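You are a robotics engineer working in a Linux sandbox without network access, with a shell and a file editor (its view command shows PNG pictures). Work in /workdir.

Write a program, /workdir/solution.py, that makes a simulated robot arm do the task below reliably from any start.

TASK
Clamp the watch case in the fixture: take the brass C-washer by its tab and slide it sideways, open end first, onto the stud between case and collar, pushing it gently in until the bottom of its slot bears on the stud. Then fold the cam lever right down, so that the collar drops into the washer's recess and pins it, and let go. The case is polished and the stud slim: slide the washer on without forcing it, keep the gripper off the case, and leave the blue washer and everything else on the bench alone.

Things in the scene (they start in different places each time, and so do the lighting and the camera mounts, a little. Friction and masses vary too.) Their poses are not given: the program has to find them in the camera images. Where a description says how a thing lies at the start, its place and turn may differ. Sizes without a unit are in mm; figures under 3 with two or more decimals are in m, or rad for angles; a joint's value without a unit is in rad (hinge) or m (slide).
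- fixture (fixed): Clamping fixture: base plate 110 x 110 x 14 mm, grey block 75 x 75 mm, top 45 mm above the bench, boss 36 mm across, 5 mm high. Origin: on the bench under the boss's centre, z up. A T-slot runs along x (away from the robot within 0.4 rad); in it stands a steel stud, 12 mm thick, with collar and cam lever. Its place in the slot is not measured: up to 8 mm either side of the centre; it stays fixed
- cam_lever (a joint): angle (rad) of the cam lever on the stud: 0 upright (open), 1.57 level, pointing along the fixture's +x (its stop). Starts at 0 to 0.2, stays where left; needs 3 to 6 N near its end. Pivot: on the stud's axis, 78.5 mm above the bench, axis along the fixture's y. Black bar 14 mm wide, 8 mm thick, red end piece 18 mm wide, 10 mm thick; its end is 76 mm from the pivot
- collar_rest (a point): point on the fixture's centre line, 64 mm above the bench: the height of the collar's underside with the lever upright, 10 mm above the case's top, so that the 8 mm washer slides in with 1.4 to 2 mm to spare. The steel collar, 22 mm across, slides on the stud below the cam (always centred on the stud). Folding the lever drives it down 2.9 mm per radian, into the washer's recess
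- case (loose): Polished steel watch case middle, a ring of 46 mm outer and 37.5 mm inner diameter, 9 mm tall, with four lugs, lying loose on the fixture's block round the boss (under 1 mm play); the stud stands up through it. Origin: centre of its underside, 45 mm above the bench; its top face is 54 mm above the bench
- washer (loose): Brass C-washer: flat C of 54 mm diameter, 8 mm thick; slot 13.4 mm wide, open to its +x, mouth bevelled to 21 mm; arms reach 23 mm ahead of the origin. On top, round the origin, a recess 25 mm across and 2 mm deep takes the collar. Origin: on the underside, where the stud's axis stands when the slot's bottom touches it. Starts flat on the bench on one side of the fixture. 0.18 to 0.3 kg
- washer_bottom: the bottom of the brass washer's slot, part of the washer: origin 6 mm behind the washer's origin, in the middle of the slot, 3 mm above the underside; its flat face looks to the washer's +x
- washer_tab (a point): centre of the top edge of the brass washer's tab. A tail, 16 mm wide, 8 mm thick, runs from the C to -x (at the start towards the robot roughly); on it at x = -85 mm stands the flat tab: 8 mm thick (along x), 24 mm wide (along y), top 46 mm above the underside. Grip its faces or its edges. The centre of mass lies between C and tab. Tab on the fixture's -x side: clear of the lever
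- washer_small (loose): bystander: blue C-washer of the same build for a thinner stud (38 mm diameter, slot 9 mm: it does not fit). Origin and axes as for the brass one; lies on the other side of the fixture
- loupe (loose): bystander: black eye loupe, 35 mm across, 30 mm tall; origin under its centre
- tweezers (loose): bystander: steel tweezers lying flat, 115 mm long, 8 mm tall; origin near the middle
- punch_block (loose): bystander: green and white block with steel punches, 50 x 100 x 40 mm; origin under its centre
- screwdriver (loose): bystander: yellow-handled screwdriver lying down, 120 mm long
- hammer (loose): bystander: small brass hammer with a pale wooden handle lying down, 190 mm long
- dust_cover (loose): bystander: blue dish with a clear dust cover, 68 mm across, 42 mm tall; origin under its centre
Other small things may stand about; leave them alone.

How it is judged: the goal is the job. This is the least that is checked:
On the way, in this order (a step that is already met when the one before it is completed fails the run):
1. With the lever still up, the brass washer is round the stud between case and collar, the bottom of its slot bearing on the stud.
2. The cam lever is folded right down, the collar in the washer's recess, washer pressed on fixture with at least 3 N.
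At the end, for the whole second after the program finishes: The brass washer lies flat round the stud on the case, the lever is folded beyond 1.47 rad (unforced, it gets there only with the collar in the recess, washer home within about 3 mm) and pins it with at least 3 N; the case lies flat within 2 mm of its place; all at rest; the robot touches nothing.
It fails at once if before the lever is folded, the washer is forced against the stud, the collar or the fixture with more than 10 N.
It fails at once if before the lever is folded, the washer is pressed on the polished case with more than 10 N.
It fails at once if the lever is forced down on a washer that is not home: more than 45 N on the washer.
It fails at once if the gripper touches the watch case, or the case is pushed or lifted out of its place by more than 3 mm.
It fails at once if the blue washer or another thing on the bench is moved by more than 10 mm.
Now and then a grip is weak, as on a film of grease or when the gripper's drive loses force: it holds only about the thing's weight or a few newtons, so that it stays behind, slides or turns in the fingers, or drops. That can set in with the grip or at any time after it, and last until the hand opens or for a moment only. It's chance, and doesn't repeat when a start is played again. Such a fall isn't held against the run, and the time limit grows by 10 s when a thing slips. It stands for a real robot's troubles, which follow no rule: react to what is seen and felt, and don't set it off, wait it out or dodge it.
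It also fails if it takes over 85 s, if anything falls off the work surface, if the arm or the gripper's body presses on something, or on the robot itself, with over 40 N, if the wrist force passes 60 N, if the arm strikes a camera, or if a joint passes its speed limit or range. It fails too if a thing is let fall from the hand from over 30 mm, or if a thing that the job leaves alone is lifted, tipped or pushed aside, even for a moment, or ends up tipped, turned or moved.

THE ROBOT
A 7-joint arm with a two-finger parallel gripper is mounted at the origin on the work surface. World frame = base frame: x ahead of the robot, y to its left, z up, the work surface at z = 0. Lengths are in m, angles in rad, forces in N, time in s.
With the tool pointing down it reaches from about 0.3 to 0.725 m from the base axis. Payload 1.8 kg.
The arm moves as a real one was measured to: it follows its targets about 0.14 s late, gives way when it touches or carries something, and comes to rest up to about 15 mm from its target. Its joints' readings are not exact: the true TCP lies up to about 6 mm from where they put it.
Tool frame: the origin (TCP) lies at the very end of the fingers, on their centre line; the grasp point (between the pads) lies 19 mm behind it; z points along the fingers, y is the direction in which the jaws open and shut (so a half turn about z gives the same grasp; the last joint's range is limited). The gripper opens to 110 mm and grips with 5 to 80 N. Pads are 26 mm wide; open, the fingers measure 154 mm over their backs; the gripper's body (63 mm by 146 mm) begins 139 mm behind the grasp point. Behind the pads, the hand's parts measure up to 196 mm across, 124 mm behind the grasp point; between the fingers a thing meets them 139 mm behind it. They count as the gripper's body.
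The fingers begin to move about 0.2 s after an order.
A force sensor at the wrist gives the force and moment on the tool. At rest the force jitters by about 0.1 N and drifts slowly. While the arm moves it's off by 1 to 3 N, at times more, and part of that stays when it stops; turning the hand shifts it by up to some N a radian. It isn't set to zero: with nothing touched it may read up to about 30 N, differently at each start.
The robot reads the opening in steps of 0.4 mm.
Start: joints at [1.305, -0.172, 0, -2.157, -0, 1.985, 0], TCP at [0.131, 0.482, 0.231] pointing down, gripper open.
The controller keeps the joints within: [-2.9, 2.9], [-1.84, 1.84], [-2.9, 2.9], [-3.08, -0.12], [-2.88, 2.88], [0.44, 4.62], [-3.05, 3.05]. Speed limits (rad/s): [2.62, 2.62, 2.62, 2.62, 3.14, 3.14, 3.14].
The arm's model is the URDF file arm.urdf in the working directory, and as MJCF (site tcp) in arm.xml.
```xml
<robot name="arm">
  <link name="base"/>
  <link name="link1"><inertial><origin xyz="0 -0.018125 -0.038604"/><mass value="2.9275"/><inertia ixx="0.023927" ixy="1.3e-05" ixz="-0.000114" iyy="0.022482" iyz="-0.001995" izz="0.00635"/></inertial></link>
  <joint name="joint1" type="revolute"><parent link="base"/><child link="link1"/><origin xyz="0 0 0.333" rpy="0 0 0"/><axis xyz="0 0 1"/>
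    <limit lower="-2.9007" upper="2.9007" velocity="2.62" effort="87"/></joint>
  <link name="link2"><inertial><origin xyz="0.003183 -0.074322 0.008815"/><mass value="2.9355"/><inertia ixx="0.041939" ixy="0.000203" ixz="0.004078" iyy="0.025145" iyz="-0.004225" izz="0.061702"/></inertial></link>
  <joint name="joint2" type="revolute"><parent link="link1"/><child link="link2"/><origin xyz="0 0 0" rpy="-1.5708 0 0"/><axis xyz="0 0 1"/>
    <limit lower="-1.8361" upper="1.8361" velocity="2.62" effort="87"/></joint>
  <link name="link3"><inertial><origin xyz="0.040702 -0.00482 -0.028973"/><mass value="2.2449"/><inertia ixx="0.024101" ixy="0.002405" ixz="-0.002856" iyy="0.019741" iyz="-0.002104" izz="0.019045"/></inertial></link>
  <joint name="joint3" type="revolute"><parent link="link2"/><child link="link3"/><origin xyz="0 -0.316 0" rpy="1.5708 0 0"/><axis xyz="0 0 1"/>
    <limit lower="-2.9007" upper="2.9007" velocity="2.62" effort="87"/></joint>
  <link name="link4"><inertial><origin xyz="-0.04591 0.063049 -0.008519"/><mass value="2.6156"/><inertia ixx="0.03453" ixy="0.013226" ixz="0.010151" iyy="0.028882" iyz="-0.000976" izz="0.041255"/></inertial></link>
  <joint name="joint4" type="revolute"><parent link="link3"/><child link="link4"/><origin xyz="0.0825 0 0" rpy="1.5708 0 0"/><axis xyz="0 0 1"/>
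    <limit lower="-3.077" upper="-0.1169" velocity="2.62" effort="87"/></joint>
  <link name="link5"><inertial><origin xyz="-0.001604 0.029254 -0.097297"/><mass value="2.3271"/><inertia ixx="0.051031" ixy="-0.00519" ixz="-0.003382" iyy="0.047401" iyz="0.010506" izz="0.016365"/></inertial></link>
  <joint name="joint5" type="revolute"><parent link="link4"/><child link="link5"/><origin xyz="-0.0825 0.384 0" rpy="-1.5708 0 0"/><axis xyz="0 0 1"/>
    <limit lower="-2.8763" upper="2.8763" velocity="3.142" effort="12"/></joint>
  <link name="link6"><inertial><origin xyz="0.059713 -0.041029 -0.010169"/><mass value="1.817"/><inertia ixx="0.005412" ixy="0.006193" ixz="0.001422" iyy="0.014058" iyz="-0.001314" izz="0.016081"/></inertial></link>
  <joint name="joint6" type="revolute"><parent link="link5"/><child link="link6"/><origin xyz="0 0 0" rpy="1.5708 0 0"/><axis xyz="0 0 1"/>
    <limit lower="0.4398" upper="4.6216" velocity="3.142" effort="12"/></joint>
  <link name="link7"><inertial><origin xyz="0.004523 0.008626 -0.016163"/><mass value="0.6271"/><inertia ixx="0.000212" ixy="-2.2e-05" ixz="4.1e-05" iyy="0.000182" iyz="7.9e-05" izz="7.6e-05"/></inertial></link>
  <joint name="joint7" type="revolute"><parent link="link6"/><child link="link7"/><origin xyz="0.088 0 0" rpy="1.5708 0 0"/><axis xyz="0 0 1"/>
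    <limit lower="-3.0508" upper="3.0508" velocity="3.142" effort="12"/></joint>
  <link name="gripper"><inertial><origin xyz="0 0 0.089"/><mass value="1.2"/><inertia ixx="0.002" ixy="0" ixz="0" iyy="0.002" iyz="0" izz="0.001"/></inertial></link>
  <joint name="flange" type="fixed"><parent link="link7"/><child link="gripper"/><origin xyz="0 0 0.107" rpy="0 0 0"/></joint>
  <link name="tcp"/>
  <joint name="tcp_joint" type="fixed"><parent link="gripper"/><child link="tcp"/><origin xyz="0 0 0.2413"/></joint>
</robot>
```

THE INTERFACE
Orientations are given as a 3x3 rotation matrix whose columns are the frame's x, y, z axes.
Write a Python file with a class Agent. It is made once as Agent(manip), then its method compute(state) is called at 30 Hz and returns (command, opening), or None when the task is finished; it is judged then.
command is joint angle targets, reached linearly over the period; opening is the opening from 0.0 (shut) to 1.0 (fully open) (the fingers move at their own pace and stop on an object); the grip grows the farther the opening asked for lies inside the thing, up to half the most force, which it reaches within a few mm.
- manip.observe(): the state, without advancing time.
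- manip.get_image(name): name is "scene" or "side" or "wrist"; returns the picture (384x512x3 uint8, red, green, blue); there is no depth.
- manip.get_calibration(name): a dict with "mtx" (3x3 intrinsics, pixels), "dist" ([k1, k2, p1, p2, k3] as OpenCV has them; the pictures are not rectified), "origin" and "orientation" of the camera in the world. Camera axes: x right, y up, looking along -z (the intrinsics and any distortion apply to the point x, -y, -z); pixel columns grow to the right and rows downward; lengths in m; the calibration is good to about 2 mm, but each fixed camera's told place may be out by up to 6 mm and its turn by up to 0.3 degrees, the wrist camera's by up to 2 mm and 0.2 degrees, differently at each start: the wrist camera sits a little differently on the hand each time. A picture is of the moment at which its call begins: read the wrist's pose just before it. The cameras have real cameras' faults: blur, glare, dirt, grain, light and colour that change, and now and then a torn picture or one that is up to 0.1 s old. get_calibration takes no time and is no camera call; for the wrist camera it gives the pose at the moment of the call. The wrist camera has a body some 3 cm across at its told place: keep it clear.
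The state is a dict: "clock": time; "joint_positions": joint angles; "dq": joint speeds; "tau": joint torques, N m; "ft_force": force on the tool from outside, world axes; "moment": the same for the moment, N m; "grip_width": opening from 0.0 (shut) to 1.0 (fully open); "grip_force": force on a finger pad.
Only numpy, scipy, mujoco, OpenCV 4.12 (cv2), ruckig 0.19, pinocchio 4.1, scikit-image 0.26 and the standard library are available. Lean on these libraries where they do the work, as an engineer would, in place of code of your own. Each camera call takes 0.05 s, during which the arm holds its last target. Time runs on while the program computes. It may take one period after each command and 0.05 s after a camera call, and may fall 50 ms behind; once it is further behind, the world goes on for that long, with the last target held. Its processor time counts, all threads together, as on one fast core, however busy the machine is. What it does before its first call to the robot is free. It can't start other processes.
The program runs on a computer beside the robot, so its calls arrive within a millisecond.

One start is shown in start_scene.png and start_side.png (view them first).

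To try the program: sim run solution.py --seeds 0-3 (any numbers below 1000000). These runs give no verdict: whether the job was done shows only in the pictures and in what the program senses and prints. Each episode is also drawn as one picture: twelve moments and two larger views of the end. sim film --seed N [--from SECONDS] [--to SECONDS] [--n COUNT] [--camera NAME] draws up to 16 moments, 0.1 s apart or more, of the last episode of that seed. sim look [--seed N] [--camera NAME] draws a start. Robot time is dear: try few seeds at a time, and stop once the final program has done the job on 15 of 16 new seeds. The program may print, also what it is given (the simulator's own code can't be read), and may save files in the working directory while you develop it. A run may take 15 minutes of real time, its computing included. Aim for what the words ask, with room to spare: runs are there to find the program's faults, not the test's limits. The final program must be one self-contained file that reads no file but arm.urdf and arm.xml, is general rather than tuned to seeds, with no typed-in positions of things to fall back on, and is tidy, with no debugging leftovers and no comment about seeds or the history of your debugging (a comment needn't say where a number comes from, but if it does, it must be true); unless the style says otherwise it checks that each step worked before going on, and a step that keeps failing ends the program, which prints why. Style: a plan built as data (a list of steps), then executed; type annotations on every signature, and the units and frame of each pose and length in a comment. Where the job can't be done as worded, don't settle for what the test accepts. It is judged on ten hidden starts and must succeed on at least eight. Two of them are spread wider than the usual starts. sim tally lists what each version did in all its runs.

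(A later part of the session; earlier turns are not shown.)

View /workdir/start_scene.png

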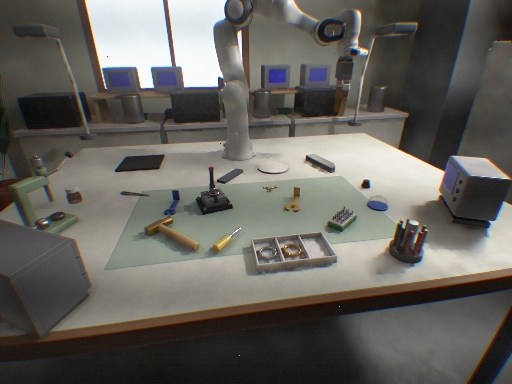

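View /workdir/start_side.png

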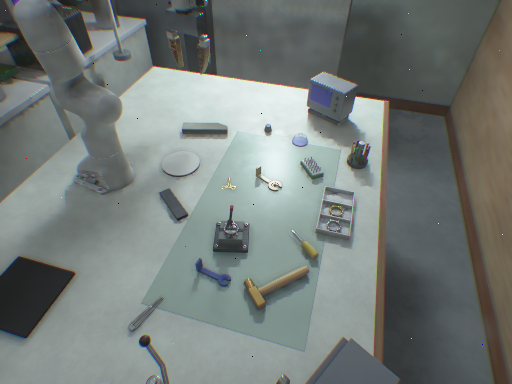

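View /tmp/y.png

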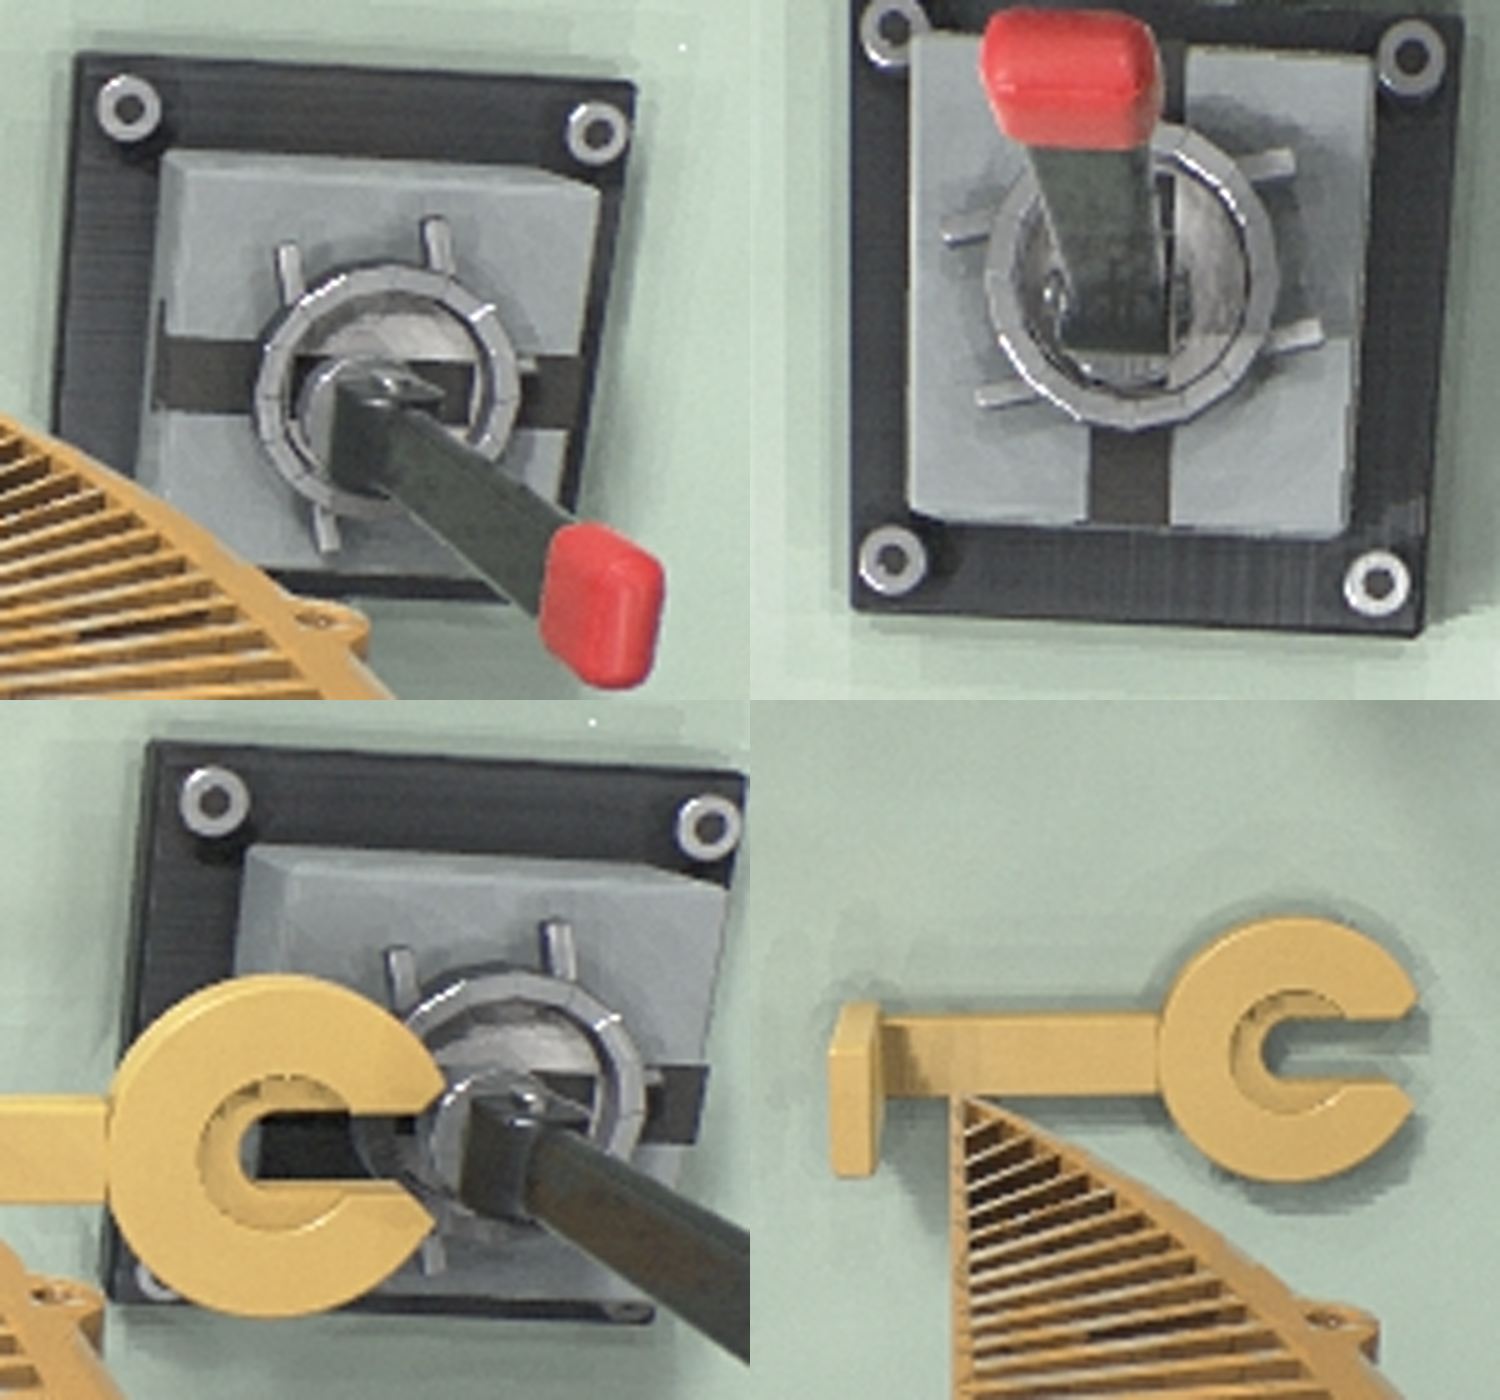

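```bash
cd /workdir; cat > dev/p3.py <<'E'
class Agent(Base2):
    name='p3'
    def run(s):
        s.op=.3
        yield from s.move([.47,0,.40],down(0),2.2); yield from s.wait(.2); s.snap()
E
cat dev/base.py dev/p3.py > dev/run.py; sim run dev/run.py --seeds 1-12 | grep -c ran
python - <<'E'
import pickle,glob,cv2,numpy as np,os
im=[pickle.load(open(f,'rb'))[1][0]['img'][:300,:,::-1] for f in sorted(glob.glob('data/p3*'))]
cv2.imwrite('/tmp/y.png',np.vstack([np.hstack(im[i:i+3]) for i in (0,3,6,9)]))
E
```

View /tmp/y.png

```text
12
```

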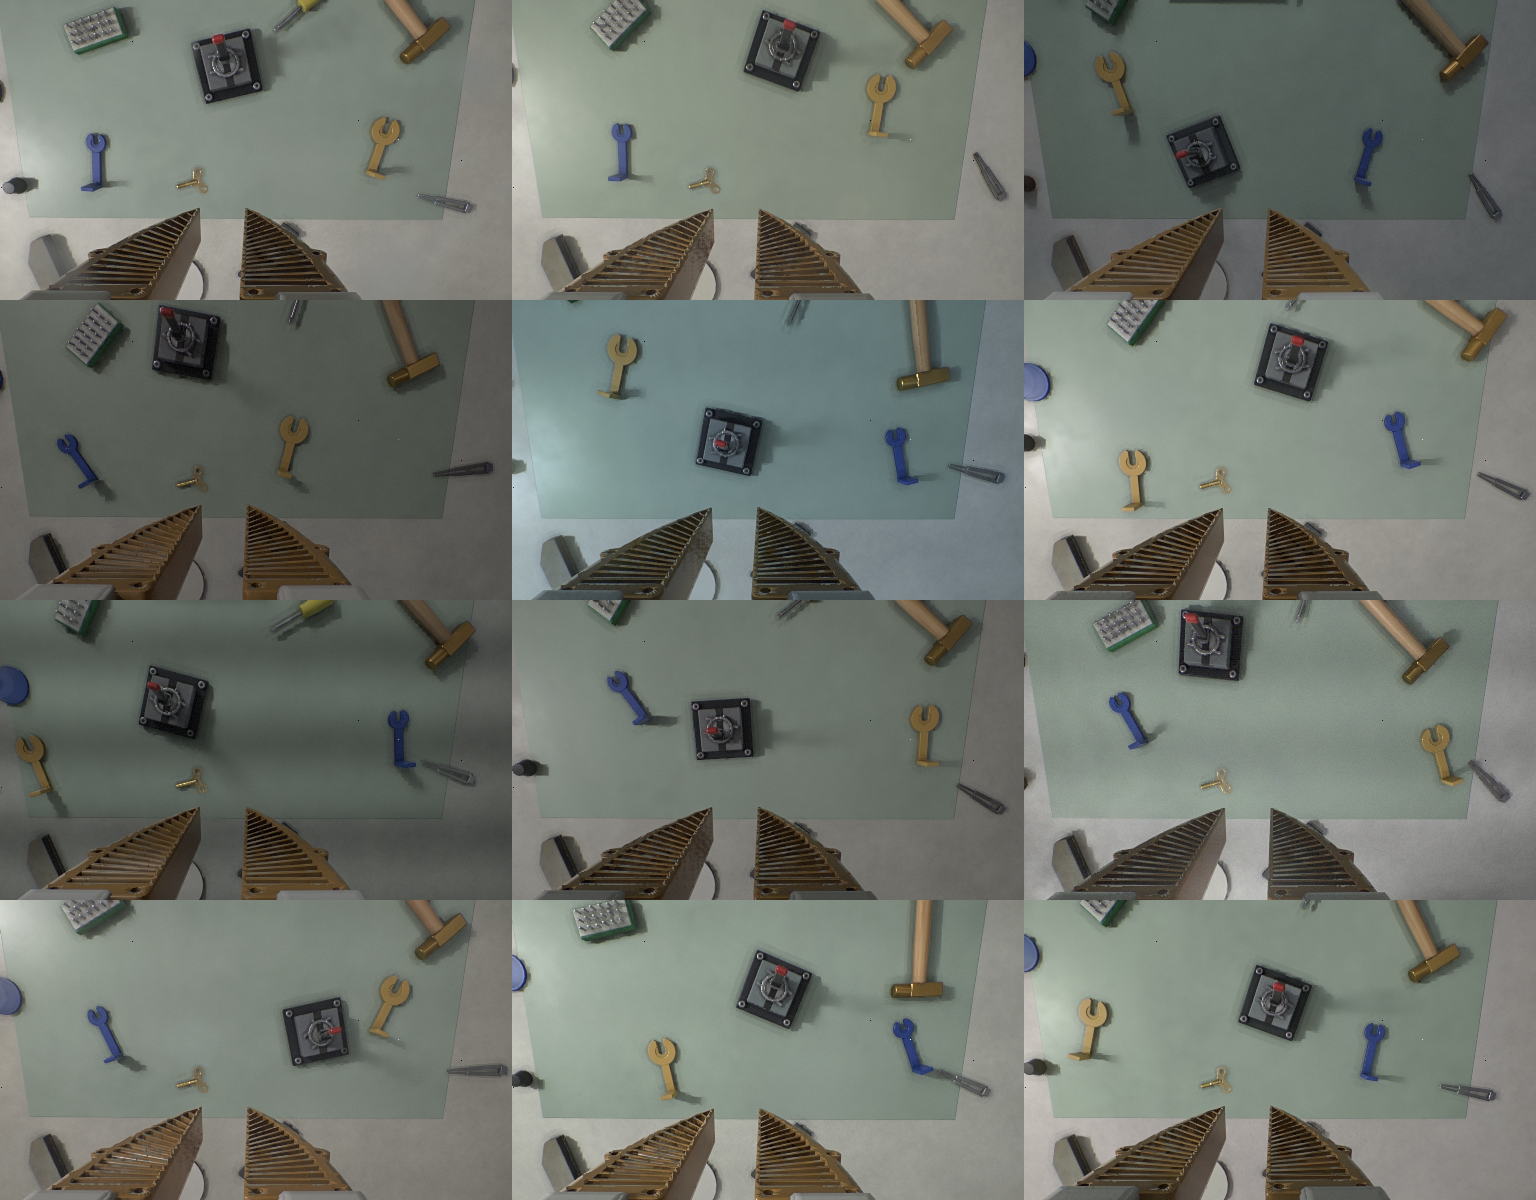

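```bash
cd /workdir; cat > dev/vis.py <<'E'
from __future__ import annotations

from collections.abc import Callable, Generator, Sequence
from dataclasses import dataclass, field
from typing import Any

import cv2
import mujoco
import numpy as np
from scipy.ndimage import map_coordinates
from scipy.optimize import least_squares
from scipy.spatial.transform import Rotation

Array = np.ndarray
MM = 1e-3
X, Y, Z = np.eye(3)


@dataclass(frozen=True)
class Pose:
    """A frame within a parent frame: origin p (m) and rotation R (columns are its axes)."""

    p: Array
    R: Array = field(default_factory=lambda: np.eye(3))

    def __matmul__(self, other: Pose) -> Pose:
        return Pose(self.p + self.R @ other.p, self.R @ other.R)

    def inv(self) -> Pose:
        return Pose(-self.R.T @ self.p, self.R.T)

    def apply(self, points: Array) -> Array:
        """Points (m) of this frame, given in the parent frame."""
        return points @ self.R.T + self.p

    def shifted(self, offset: Array) -> Pose:
        """The same frame moved by offset (m, parent frame)."""
        return Pose(self.p + offset, self.R)

    @property
    def yaw(self) -> float:
        """Heading (rad) of the x axis about the parent's z."""
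        return float(np.arctan2(self.R[1, 0], self.R[0, 0]))


def turn(rotvec: Array) -> Array:
    """Rotation matrix of a rotation vector (rad)."""
    return cv2.Rodrigues(np.asarray(rotvec, float))[0]


def nudged(pose: Pose, delta: Array) -> Pose:
    """pose moved by delta[:3] (m) and turned by delta[3:6] (rad), both in its own frame."""
    return pose @ Pose(delta[:3], turn(delta[3:6]))


@dataclass(frozen=True)
class Prism:
    outline: Array
    bottom: float
    top: float
    tint: tuple[float, float, float]


def box(x0, x1, half_y, bottom, top, tint):
    return Prism(np.array([[x0, -half_y], [x1, -half_y], [x1, half_y], [x0, half_y]]) * MM, bottom * MM, top * MM, tint)

def arc(radius, start, stop, count):
    a = np.linspace(start, stop, count)
    return radius * np.c_[np.cos(a), np.sin(a)]

BRASS, RED, DARK, PALE = (1.2, -0.4, -0.8), (1.0, -0.6, -0.4), (-0.33,) * 3, (0.33,) * 3
C_OUTLINE = np.vstack([arc(27, 0.4, 2 * np.pi - 0.4, 25), [[21, -6.7]],
                       arc(6.7, -np.pi / 2, -3 * np.pi / 2, 5) + [0.7, 0], [[21, 6.7]]]) * MM
WASHER = (Prism(C_OUTLINE, 0, 8 * MM, BRASS), box(-89, -24, 8, 0, 8, BRASS), box(-89, -81, 12, 0, 46, BRASS))
FIXTURE = (box(-55, 55, 55, 0, 14, DARK), box(-37.5, 37.5, 37.5, 14, 45, PALE))
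LEVER = (box(-4, 4, 7, 8, 60, DARK), box(-5, 5, 9, 60, 76, RED))
Placed = list[tuple[Prism, Pose]]


class View:
    def __init__(self, image, calibration, tool: Pose, width: float):
        self.mtx = np.asarray(calibration["mtx"], float)
        self.image = cv2.undistort(image, self.mtx, np.asarray(calibration["dist"], float)).astype(np.float32)
        self.camera = Pose(np.asarray(calibration["origin"]), calibration["orientation"] @ np.diag([1.0, -1.0, -1.0]))
        self.hidden = np.zeros(image.shape[:2], np.uint8)
        for side in (-1, 1):
            corners = [(x, side * (width / 2 + y * MM), z) for x in (-16 * MM, 16 * MM)
                       for y, z in ((-3, 2 * MM), (5, 2 * MM), (27, -60 * MM), (42, -125 * MM), (-3, -125 * MM))]
            self.fill(self.hidden, cv2.convexHull(np.float32(self.project(tool.apply(np.array(corners)))))[:, 0])
        self.hidden[int(0.87 * image.shape[0]):] = 1
        self._tinted = {}

    def project(self, points):
        rays = (points - self.camera.p) @ self.camera.R @ self.mtx.T
        return rays[..., :2] / rays[..., 2:]

    def tinted(self, tint):
        if tint not in self._tinted:
            self._tinted[tint] = cv2.GaussianBlur(self.image @ np.float32(tint), (0, 0), 0.7)
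        return self._tinted[tint]

    @staticmethod
    def fill(mask, pixels):
        cv2.fillPoly(mask, [np.int32(np.round(pixels * 16))], 1, shift=4)

    def cover(self, prism, pose):
        mask = np.zeros_like(self.hidden)
        low, high = (self.project(pose.apply(np.c_[prism.outline, np.full(len(prism.outline), z)]))
                     for z in (prism.bottom, prism.top))
        for face in (low, high, *np.stack([low, np.roll(low, 1, 0), np.roll(high, 1, 0), high], 1)):
            self.fill(mask, face)
        return mask


def lookup(picture, pixels, order, outside):
    return map_coordinates(picture, [pixels[..., 1], pixels[..., 0]], order=order, cval=outside)


def contour(prism, eye, spacing=2.5 * MM):
    """Points on the silhouette and the direction of the edge."""
    a = prism.outline
    b = np.roll(a, -1, 0)
    outward = (b - a)[:, ::-1] * [1, -1]
    facing = np.sum(outward * (eye[:2] - a), 1) > 0
    z = np.where(facing, prism.bottom, prism.top)
    starts, ends = np.c_[a, z], np.c_[b, z]
    starts, ends = np.vstack([starts, ends]), np.vstack([ends, np.roll(starts, -1, 0)])
    points, tangents = [], []
    for start, end in zip(starts, ends):
        length = np.linalg.norm(end - start)
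        if length > spacing:
            count = int(length / spacing)
            points.append(start + np.outer((np.arange(count) + 0.5) / count, end - start))
            tangents.append(np.tile((end - start) / length, (count, 1)))
    return np.vstack(points), np.vstack(tangents)


@dataclass(frozen=True)
class Edges:
    view: View
    part: int
    points: Array
    normals: Array
    pixels: Array
    strength: Array


def find_edges(view, parts, blockers, reach):
    covers = [view.cover(*part) for part in parts]
    blocked = view.hidden.copy()
    for blocker in blockers:
        blocked |= cv2.dilate(view.cover(*blocker), np.ones((5, 5), np.uint8))
    steps = np.arange(-reach - 1, reach + 1.1, 0.5)
    found = []
    for index, (prism, pose) in enumerate(parts):
        points, tangents = contour(prism, pose.inv().apply(view.camera.p))
        pixels = view.project(pose.apply(points))
        along = view.project(pose.apply(points + tangents * MM)) - pixels
        normals = along[:, ::-1] * [-1, 1] / np.linalg.norm(along, axis=1, keepdims=True)
        masked = blocked.copy()
        for other, (neighbour, _) in enumerate(parts):
            if other > index or neighbour.tint == prism.tint:
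                masked |= covers[other]
        keep = (lookup(masked, pixels + 2 * normals, 0, 1) == 0) & (lookup(blocked, pixels - 2 * normals, 0, 1) == 0)
        points, pixels, normals = points[keep], pixels[keep], normals[keep]
        profile = lookup(view.tinted(prism.tint), pixels[:, None] + steps[:, None] * normals[:, None], 1, np.nan)
        drop = np.nan_to_num(profile[:, :-2] - profile[:, 2:])
        peak = 1 + np.argmax(drop[:, 1:-1], 1)
        before, at, after = (drop[np.arange(len(drop)), peak + k] for k in (-1, 0, 1))
        offset = steps[peak + 1] + 0.25 * np.clip((after - before) / np.maximum(2 * at - before - after, 1e-6), -1, 1)
        found.append(Edges(view, index, points, normals, pixels + offset[:, None] * normals, at))
    return found


@dataclass(frozen=True)
class Fit:
    delta: Array
    support: float
    count: int


def fit_model(views, place, spread, blockers=(), reaches=(7, 4, 2.5, 2.5)):
    scaled = np.zeros(len(spread))

    def misses(scaled, edges):
        parts = place(scaled * spread)
        return np.concatenate([np.sum((e.view.project(parts[e.part][1].apply(e.points)) - e.pixels) * e.normals, 1) for e in edges])

    for reach in reaches:
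        edges = [e for view in views for e in find_edges(view, place(scaled * spread), blockers, reach)]
        strength = np.concatenate([e.strength for e in edges])
        if len(strength) < 20:
            return Fit(scaled * spread, 0.0, 0)
        weight = np.clip(strength / 6.0, 0, 1)
        scaled = least_squares(lambda s: np.r_[weight * misses(s, edges), s], scaled, loss="cauchy", f_scale=reach / 4, max_nfev=6, xtol=1e-3, ftol=1e-3).x
    good = (np.abs(misses(scaled, edges)) < 1.0) & (strength > 2.0)
    fit_model.last=(edges,good)
    return Fit(scaled * spread, float(good.mean()), len(good))


def fit_body(views, body, guess, spread, blockers=()):
    fit = fit_model(views, lambda d: [(prism, pose) for pose in [nudged(guess, d)] for prism in body], spread, blockers)
    return nudged(guess, fit.delta), fit


def search_bench(view, body, tint, height, yaws, count):
    cell = 3 * MM
    corner = np.array([0.15, -0.6, height])
    size = (240, 400)
    to_pixel = view.mtx @ view.camera.R.T @ np.c_[X * cell, Y * cell, corner - view.camera.p]
    flags = cv2.INTER_LINEAR | cv2.WARP_INVERSE_MAP
    grey = view.tinted(PALE) + 10
    feature = np.log(grey) * -1 if tint == DARK else view.tinted(tint) / grey
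    plan = cv2.warpPerspective(feature, to_pixel, size, flags=flags)
    seen = cv2.warpPerspective(np.float32(view.hidden == 0), to_pixel, size, flags=flags) > 0.99
    if not seen.any():
        return []
    plan = np.where(seen, plan - np.median(plan[seen]), 0).astype(np.float32)
    half = 36
    best, best_yaw = np.full(plan.shape, -1.0), np.zeros(plan.shape)
    for yaw in yaws:
        shape = np.zeros((2 * half + 1,) * 2, np.float32)
        for prism in body:
            corners = prism.outline @ turn(yaw * Z)[:2, :2].T / cell + half
            cv2.fillPoly(shape, [np.int32(corners * 16)], 1.0 if prism.tint == tint else 0.5, shift=4)
        window = cv2.dilate(np.float32(shape > 0), np.ones((7, 7), np.uint8))
        template = (shape - shape.sum() / window.sum()) * window
        total, square = (cv2.filter2D(p, -1, window) for p in (plan, plan * plan))
        variance = np.maximum(square - total ** 2 / window.sum(), 0) + 0.04 ** 2 * window.sum()
        score = cv2.filter2D(plan, -1, template) / np.sqrt(variance) / np.linalg.norm(template)
        best_yaw[score > best] = yaw
        best = np.maximum(best, score)
    poses = []
    for _ in range(count):
        row, col = np.unravel_index(np.argmax(best), best.shape)
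        poses.append((Pose(corner * [1, 1, 0] + cell * np.array([col, row, 0]), turn(best_yaw[row, col] * Z)),best[row,col]))
        cv2.circle(best, (int(col), int(row)), 12, -1.0, -1)
    return poses
E
cat > dev/tv.py <<'E'
import sys; sys.path.insert(0,'dev')
from vis import *; import pickle,glob,time
np.set_printoptions(precision=4,suppress=True,linewidth=200)
cv2.setNumThreads(1)
def draw(view,last,parts,S=4,size=110):
    edges,good=last; im=cv2.resize(view.image[...,::-1].clip(0,255).astype(np.uint8),None,fx=S,fy=S,interpolation=cv2.INTER_CUBIC)
    im[cv2.resize(view.hidden,None,fx=S,fy=S)>0]//=2
    P=np.vstack([view.project(parts[e.part][1].apply(e.points)) for e in edges]); own=np.concatenate([[e.view is view]*len(e.points) for e in edges]).astype(bool)
    for p,g in zip(P[own],good[own]): cv2.circle(im,tuple(np.int32((p+.5)*S)),1,(255,0,0) if g else (0,0,255),-1)
    return cv2.getRectSubPix(im,(size*S,size*S),tuple(map(float,(P[own].max(0)+P[own].min(0))/2*S)))
if __name__=='__main__':
  out=[]
  for f in sorted(glob.glob('data/p3*')):
    p=pickle.load(open(f,'rb'))[1][0]; v=View(p['img'],p['cal'],Pose(*p['tcp']),.033)
    for body,tint,h,yaws in ((WASHER,BRASS,.008,np.arange(-1.5,1.6,.12)),(FIXTURE,DARK,.014,np.arange(-.78,.78,.13))):
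        t=time.time(); c=search_bench(v,body,tint,h,yaws,3); t1=time.time()-t; r=[]
        for g,s in c:
            pose,fit=fit_body([v],body,g,np.array([.01,.01,.003,1e-3,1e-3,.2])); r.append((round(s,2),round(fit.support,2)))
            if len(r)==1: out.append(draw(v,fit_model.last,[(b,pose) for b in body],3,85)); P=pose
        print(f,np.array(r).ravel(),P.p,round(P.yaw,2),round(t1,2),round(time.time()-t-t1,2))
  cv2.imwrite('/tmp/y.png',np.vstack([np.hstack(out[i:i+6]) for i in (0,6,12,18)]))
E
python dev/tv.py
```

View /tmp/y.png

```text
data/p3_0.163.pkl [0.87 0.98 0.51 0.24 0.49 0.17] [ 0.5292 -0.2835 -0.0023] -0.26 0.67 0.17
data/p3_0.163.pkl [0.69 0.9  0.35 0.45 0.34 0.56] [ 0.6459  0.0219 -0.0027] 0.22 0.27 0.14
data/p3_0.225.pkl [0.89 0.98 0.51 0.2  0.47 0.18] [ 0.6089 -0.2461 -0.0025] -0.09 0.58 0.17
data/p3_0.225.pkl [0.7  0.97 0.41 0.25 0.37 0.41] [ 0.6725 -0.0556 -0.004 ] -0.34 0.28 0.14
data/p3_0.767.pkl [0.85 0.75 0.49 0.2  0.43 0.2 ] [ 0.649   0.2916 -0.0119] 0.28 0.6 0.16
data/p3_0.767.pkl [0.65 0.89 0.46 0.2  0.34 0.23] [ 0.4882  0.1165 -0.0007] 0.36 0.28 0.15
data/p3_1.180.pkl [0.87 0.98 0.54 0.22 0.5  0.18] [ 0.5313 -0.1058 -0.0053] -0.23 0.59 0.16
data/p3_1.180.pkl [0.54 0.73 0.32 0.29 0.31 0.27] [ 0.6881  0.0982 -0.0077] -0.18 0.27 0.14
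data/p3_1.574.pkl [0.87 0.76 0.53 0.23 0.48 0.21] [ 0.677   0.2378 -0.0009] -0.28 0.58 0.15
data/p3_1.574.pkl [0.68 0.89 0.35 0.38 0.35 0.32] [ 0.5073  0.044  -0.0019] -0.22 0.26 0.13
data/p3_1.960.pkl [0.83 0.74 0.5  0.2  0.5  0.22] [ 0.4659  0.2651 -0.0103] 0.02 0.57 0.16
data/p3_1.960.pkl [0.74 0.95 0.33 0.36 0.33 0.1 ] [ 0.6525 -0.0507 -0.0032] -0.29 0.27 0.14
data/p3_2.492.pkl [0.87 0.7  0.51 0.2  0.49 0.22] [0.495  0.4129 0.0002] 0.28 0.58 0.16
data/p3_2.492.pkl [0.54 0.91 0.4  0.22 0.33 0.16] [0.5812 0.1248 0.0001] -0.26 0.28 0.14
data/p3_2.656.pkl [0.86 0.95 0.51 0.26 0.4  0.13] [ 0.5543 -0.337  -0.0063] 0.04 0.6 0.16
data/p3_2.656.pkl [0.66 0.95 0.35 0.46 0.32 0.09] [ 0.5318  0.055  -0.003 ] 0.06 0.27 0.14
data/p3_2.803.pkl [0.81 0.93 0.52 0.25 0.48 0.19] [ 0.5145 -0.3394 -0.0077] 0.37 0.59 0.16
data/p3_2.803.pkl [0.64 0.92 0.35 0.22 0.35 0.19] [ 0.6827  0.0962 -0.0034] -0.1 0.28 0.15
data/p3_2.865.pkl [0.86 0.86 0.51 0.2  0.5  0.19] [ 0.6062 -0.2988 -0.0104] -0.4 0.59 0.16
data/p3_2.865.pkl [0.74 0.97 0.35 0.6  0.34 0.35] [ 0.527  -0.1475 -0.0023] 0.22 0.27 0.13
data/p3_4.368.pkl [0.88 0.92 0.53 0.22 0.47 0.24] [ 0.4884  0.1785 -0.0073] 0.19 0.59 0.16
data/p3_4.368.pkl [0.72 0.98 0.4  0.46 0.4  0.22] [ 0.604  -0.0419 -0.0029] -0.38 0.28 0.15
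data/p3_6.727.pkl [0.85 0.69 0.55 0.2  0.5  0.2 ] [ 0.5643  0.3352 -0.0104] -0.26 0.61 0.16
data/p3_6.727.pkl [0.71 0.95 0.38 0.4  0.34 0.3 ] [ 0.5794 -0.0211 -0.0015] -0.34 0.27 0.14
```

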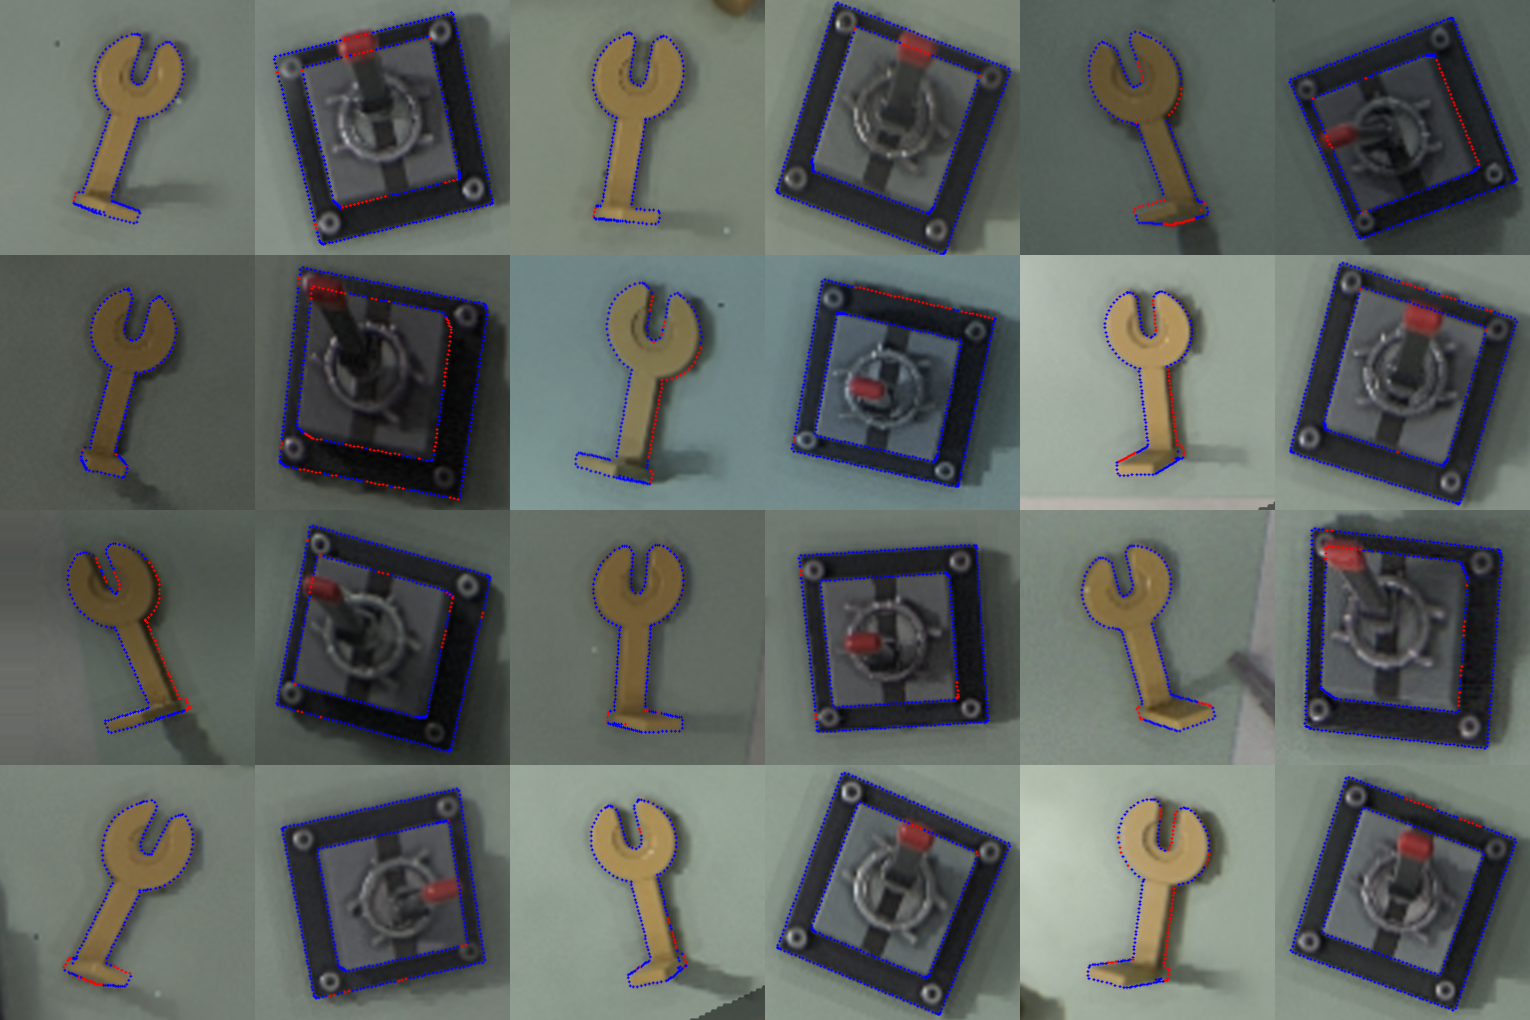

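```bash
cd /workdir; python - <<'E'
s=open('dev/vis.py').read()
s=s.replace("""            self._tinted[tint] = cv2.GaussianBlur(self.image @ np.float32(tint), (0, 0), 0.7)""","""            level = self.image @ np.float32(tint)
            if abs(sum(tint)) < 0.1:
                level *= 120 / (self.image.mean(2) + 15)
            self._tinted[tint] = cv2.GaussianBlur(level, (0, 0), 0.7)""")
s=s.replace("view.tinted(tint) / grey","view.tinted(tint) / 120")
open('dev/vis.py','w').write(s)
E
sed -i 's/.01,.01,.003,1e-3/.01,.01,.0005,1e-3/' dev/tv.py; python dev/tv.py | awk 'NR%2==1'
cat > dev/tv2.py <<'E'
from tv import *
pics=pickle.load(open(glob.glob('data/p2*')[0],'rb'))[1]
V=[View(p['img'],p['cal'],Pose(*p['tcp']),w) for p,w in zip(pics,[.0385]*5+[.006]*4)]
F=Pose(np.array([.554,-.144,0]),turn(-.349*Z)); out=[]
def lever(F,d): 
    P=F@Pose(np.array([d[0],0,.0785]),turn((d[1]+.1)*Y)); return [(b,P) for b in LEVER]
sp=np.array([.01,.01,.004,1e-3,1e-3,.1])
for idx in ([0],[1],[2],[7],[0,1,2]):
    vs=[V[i] for i in idx]
    P,fit=fit_body(vs,FIXTURE,F,sp,lever(F,[0,0])); out.append(draw(vs[-1],fit_model.last,[(b,P) for b in FIXTURE],2,150))
    f2=fit_model(vs,lambda d:lever(P,d),np.array([.008,.1]),reaches=(14,8,4,2.5,2.5)); out.append(draw(vs[-1],fit_model.last,lever(P,f2.delta),2,150))
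    print(idx,P.p,P.yaw,fit.support,f2)
W=Pose(np.array([.511,-.312,0]),turn(-.475*Z))
for i in (2,3,4,5,6):
    g=W if i<6 else W.shifted(.064*Z)
    P,fit=fit_body([V[i]],WASHER,g,sp); out.append(draw(V[i],fit_model.last,[(b,P) for b in WASHER],2,150)); print(i,P.p,P.yaw,fit.support,fit.count,(Pose(*pics[i]['tcp']).inv()@P).p)
cv2.imwrite('/tmp/y.png',np.vstack([np.hstack(out[i:i+5]) for i in (0,5,10)]))
E
python dev/tv2.py
```

View /tmp/y.png

```text
data/p3_0.163.pkl [0.86 0.98 0.51 0.19 0.49 0.19] [ 0.5296 -0.2827 -0.    ] -0.26 0.67 0.16
data/p3_0.225.pkl [0.89 0.98 0.51 0.16 0.47 0.18] [ 0.6087 -0.2453  0.    ] -0.09 0.58 0.15
data/p3_0.767.pkl [0.85 0.83 0.49 0.21 0.43 0.19] [ 0.647   0.2854 -0.0001] 0.29 0.54 0.14
data/p3_1.180.pkl [0.87 0.98 0.54 0.18 0.5  0.18] [ 0.5314 -0.1055 -0.    ] -0.23 0.59 0.16
data/p3_1.574.pkl [0.86 0.97 0.53 0.24 0.47 0.2 ] [ 0.6771  0.237  -0.0001] -0.28 0.58 0.15
data/p3_1.960.pkl [0.83 0.93 0.5  0.2  0.5  0.21] [ 0.4681  0.2593 -0.0002] 0.0 0.58 0.16
data/p3_2.492.pkl [0.87 0.95 0.51 0.19 0.49 0.15] [0.495  0.4129 0.    ] 0.27 0.59 0.16
data/p3_2.656.pkl [0.86 0.97 0.51 0.17 0.4  0.15] [ 0.5545 -0.3338 -0.0001] 0.04 0.59 0.15
data/p3_2.803.pkl [0.81 0.96 0.52 0.23 0.48 0.2 ] [ 0.5152 -0.3354 -0.0001] 0.37 0.58 0.15
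data/p3_2.865.pkl [0.86 0.88 0.51 0.17 0.49 0.19] [ 0.6053 -0.2944 -0.0001] -0.4 0.58 0.16
data/p3_4.368.pkl [0.88 0.96 0.53 0.21 0.46 0.19] [ 0.4895  0.1754 -0.0001] 0.18 0.61 0.15
data/p3_6.727.pkl [0.84 0.9  0.55 0.18 0.5  0.19] [ 0.5646  0.3271 -0.0001] -0.29 0.6 0.16
[0] [ 0.5517 -0.1439 -0.0021] -0.396816617000786 0.9798387096774194 Fit(delta=array([-0.0152,  0.1726]), support=0.3875, count=80)
[1] [ 0.5518 -0.1459 -0.002 ] -0.39750885326966284 0.9691629955947136 Fit(delta=array([-0.0026, -0.0796]), support=0.2911392405063291, count=79)
[2] [ 0.5493 -0.1432 -0.0005] -0.3984718393983438 0.9538461538461539 Fit(delta=array([ 0.0019, -0.0952]), support=0.4126984126984127, count=63)
[7] [ 0.5519 -0.1468 -0.0017] -0.39697813097493334 0.6973684210526315 Fit(delta=array([-0.0062, -0.0294]), support=0.13580246913580246, count=81)
[0, 1, 2] [ 0.551  -0.1441  0.0007] -0.4003472310518245 0.6342780026990553 Fit(delta=array([-0.0009, -0.1026]), support=0.25, count=224)
2 [ 0.5066 -0.3142 -0.0009] -0.4612317536491329 0.930635838150289 173 [0.1438 0.176  0.1007]
3 [ 0.5112 -0.3165  0.0016] -0.45719372680613135 0.9041916167664671 167 [-0.0033  0.0879  0.0887]
4 [ 0.5109 -0.3173  0.0016] -0.4621838855658972 0.8333333333333334 132 [-0.0042  0.088   0.0145]
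5 [ 0.5088 -0.3172  0.0018] -0.46880855220445117 0.9696969696969697 99 [-0.0052  0.0859  0.0144]
6 [ 0.5083 -0.3174  0.0633] -0.46714387980237787 0.96 100 [-0.0057  0.086   0.0164]
```

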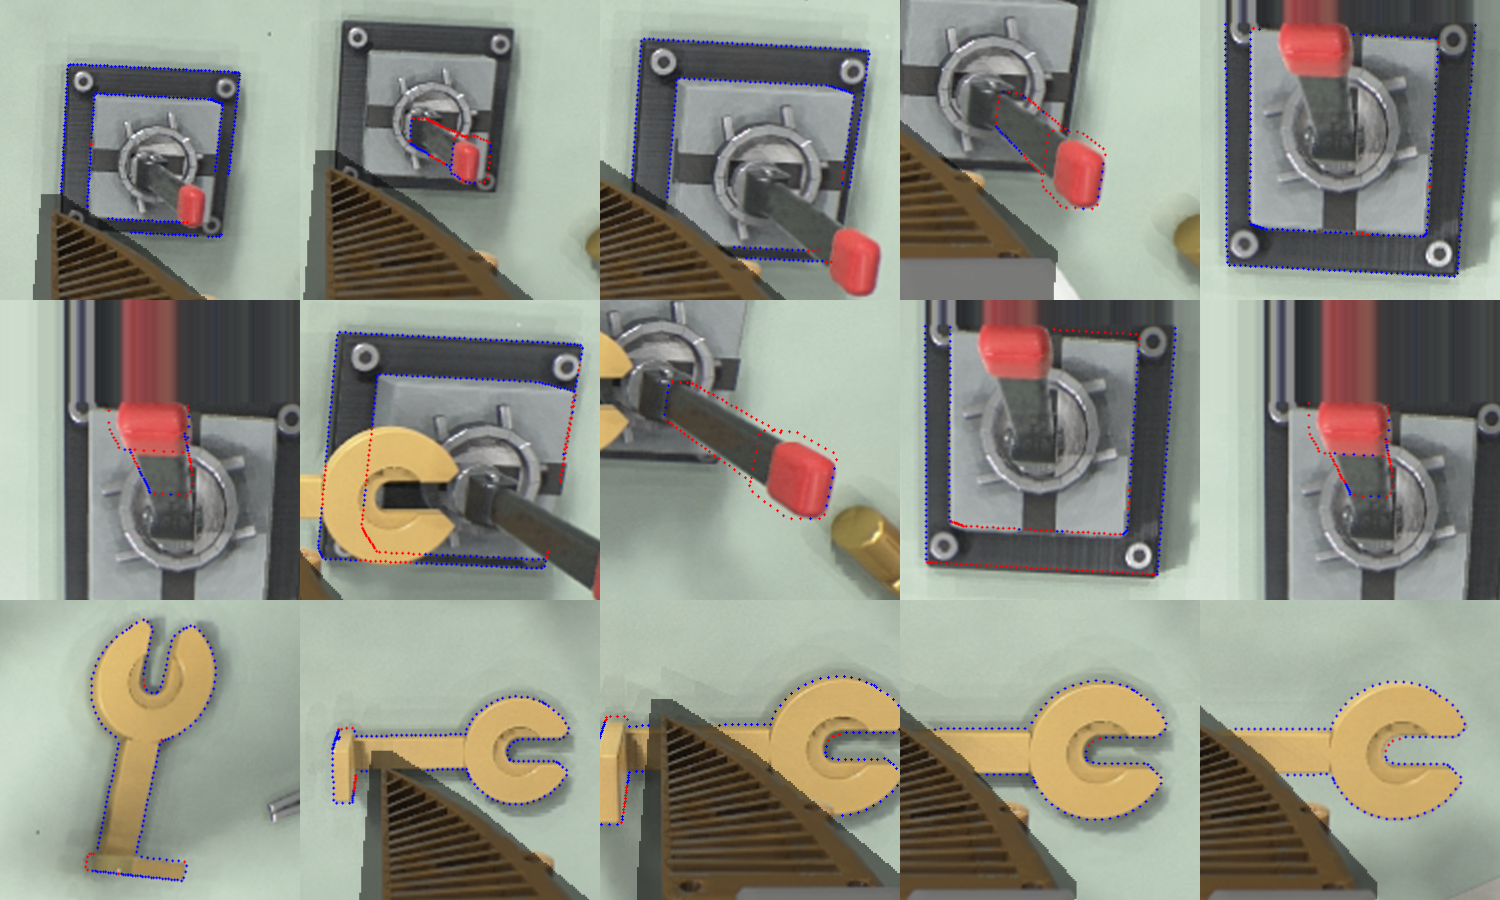

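```bash
cd /workdir; cat > dev/tv3.py <<'E'
from tv import *
from scipy.optimize import differential_evolution
pics=pickle.load(open(glob.glob('data/p2*')[0],'rb'))[1]
V=[View(p['img'],p['cal'],Pose(*p['tcp']),w) for p,w in zip(pics,[.0385]*5+[.006]*4)]
F=Pose(np.array([.552,-.145,0]),turn(-.397*Z)); out=[]
sp=np.array([.01,.01,.004,1e-3,1e-3,.1])
vs=[V[i] for i in (0,1,2,7)]; Fs=[fit_body([v],FIXTURE,F,sp)[0] for v in vs]
def parts(F,x):
    P=F@Pose(np.array([x[0]*MM,0,.0785]),turn(x[1]*Y)); return [(box(-x[2],x[2],x[3],14,x[6],DARK),P),(box(-x[4],x[4],x[5],x[6],x[7],RED),P)]
def cost(x):
    c=0
    for v,F in zip(vs,Fs):
        for b,P in parts(F,x):
            p,t=contour(b,P.inv().apply(v.camera.p)); u=v.project(P.apply(p)); a=v.project(P.apply(p+t*MM))-u; n=a[:,::-1]*[-1,1]/np.linalg.norm(a,axis=1,keepdims=True)
            d=np.nan_to_num(lookup(v.tinted(b.tint),u-n,1,np.nan)-lookup(v.tinted(b.tint),u+n,1,np.nan))
            c-=np.sqrt(np.abs(d) if b.tint==DARK else d.clip(0)).mean()
    return c
r=differential_evolution(cost,[(-9,9),(-.05,.25),(2,5),(4,8),(2,6),(5,10),(55,72),(73,80)],popsize=10,maxiter=60,seed=0,polish=False); print(r.x,r.fun)
for v,F in zip(vs,Fs):
    S=6; im=cv2.resize(v.image[...,::-1].astype(np.uint8),None,fx=S,fy=S,interpolation=cv2.INTER_CUBIC)
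    for b,P in parts(F,r.x):
        for p in v.project(P.apply(contour(b,P.inv().apply(v.camera.p))[0])): cv2.circle(im,tuple(np.int32((p+.5)*S)),1,(255,255,0),-1)
    for p in v.project(F.apply(np.c_[arc(.011,0,6.28,30)+[r.x[0]*MM,0],np.full(30,.066)])): cv2.circle(im,tuple(np.int32((p+.5)*S)),1,(0,255,0),-1)
    out.append(cv2.getRectSubPix(im,(750,550),tuple(map(float,v.project(F.apply(Z*.115))*S))))
cv2.imwrite('/tmp/y.png',np.vstack([np.hstack(out[i:i+2]) for i in (0,2)]))
E
python dev/tv3.py
```

View /tmp/y.png

```text
[-7.7295  0.0989  2.3402  6.2237  3.2423  7.2222 64.1725 77.8323] -43.28973388671875
```

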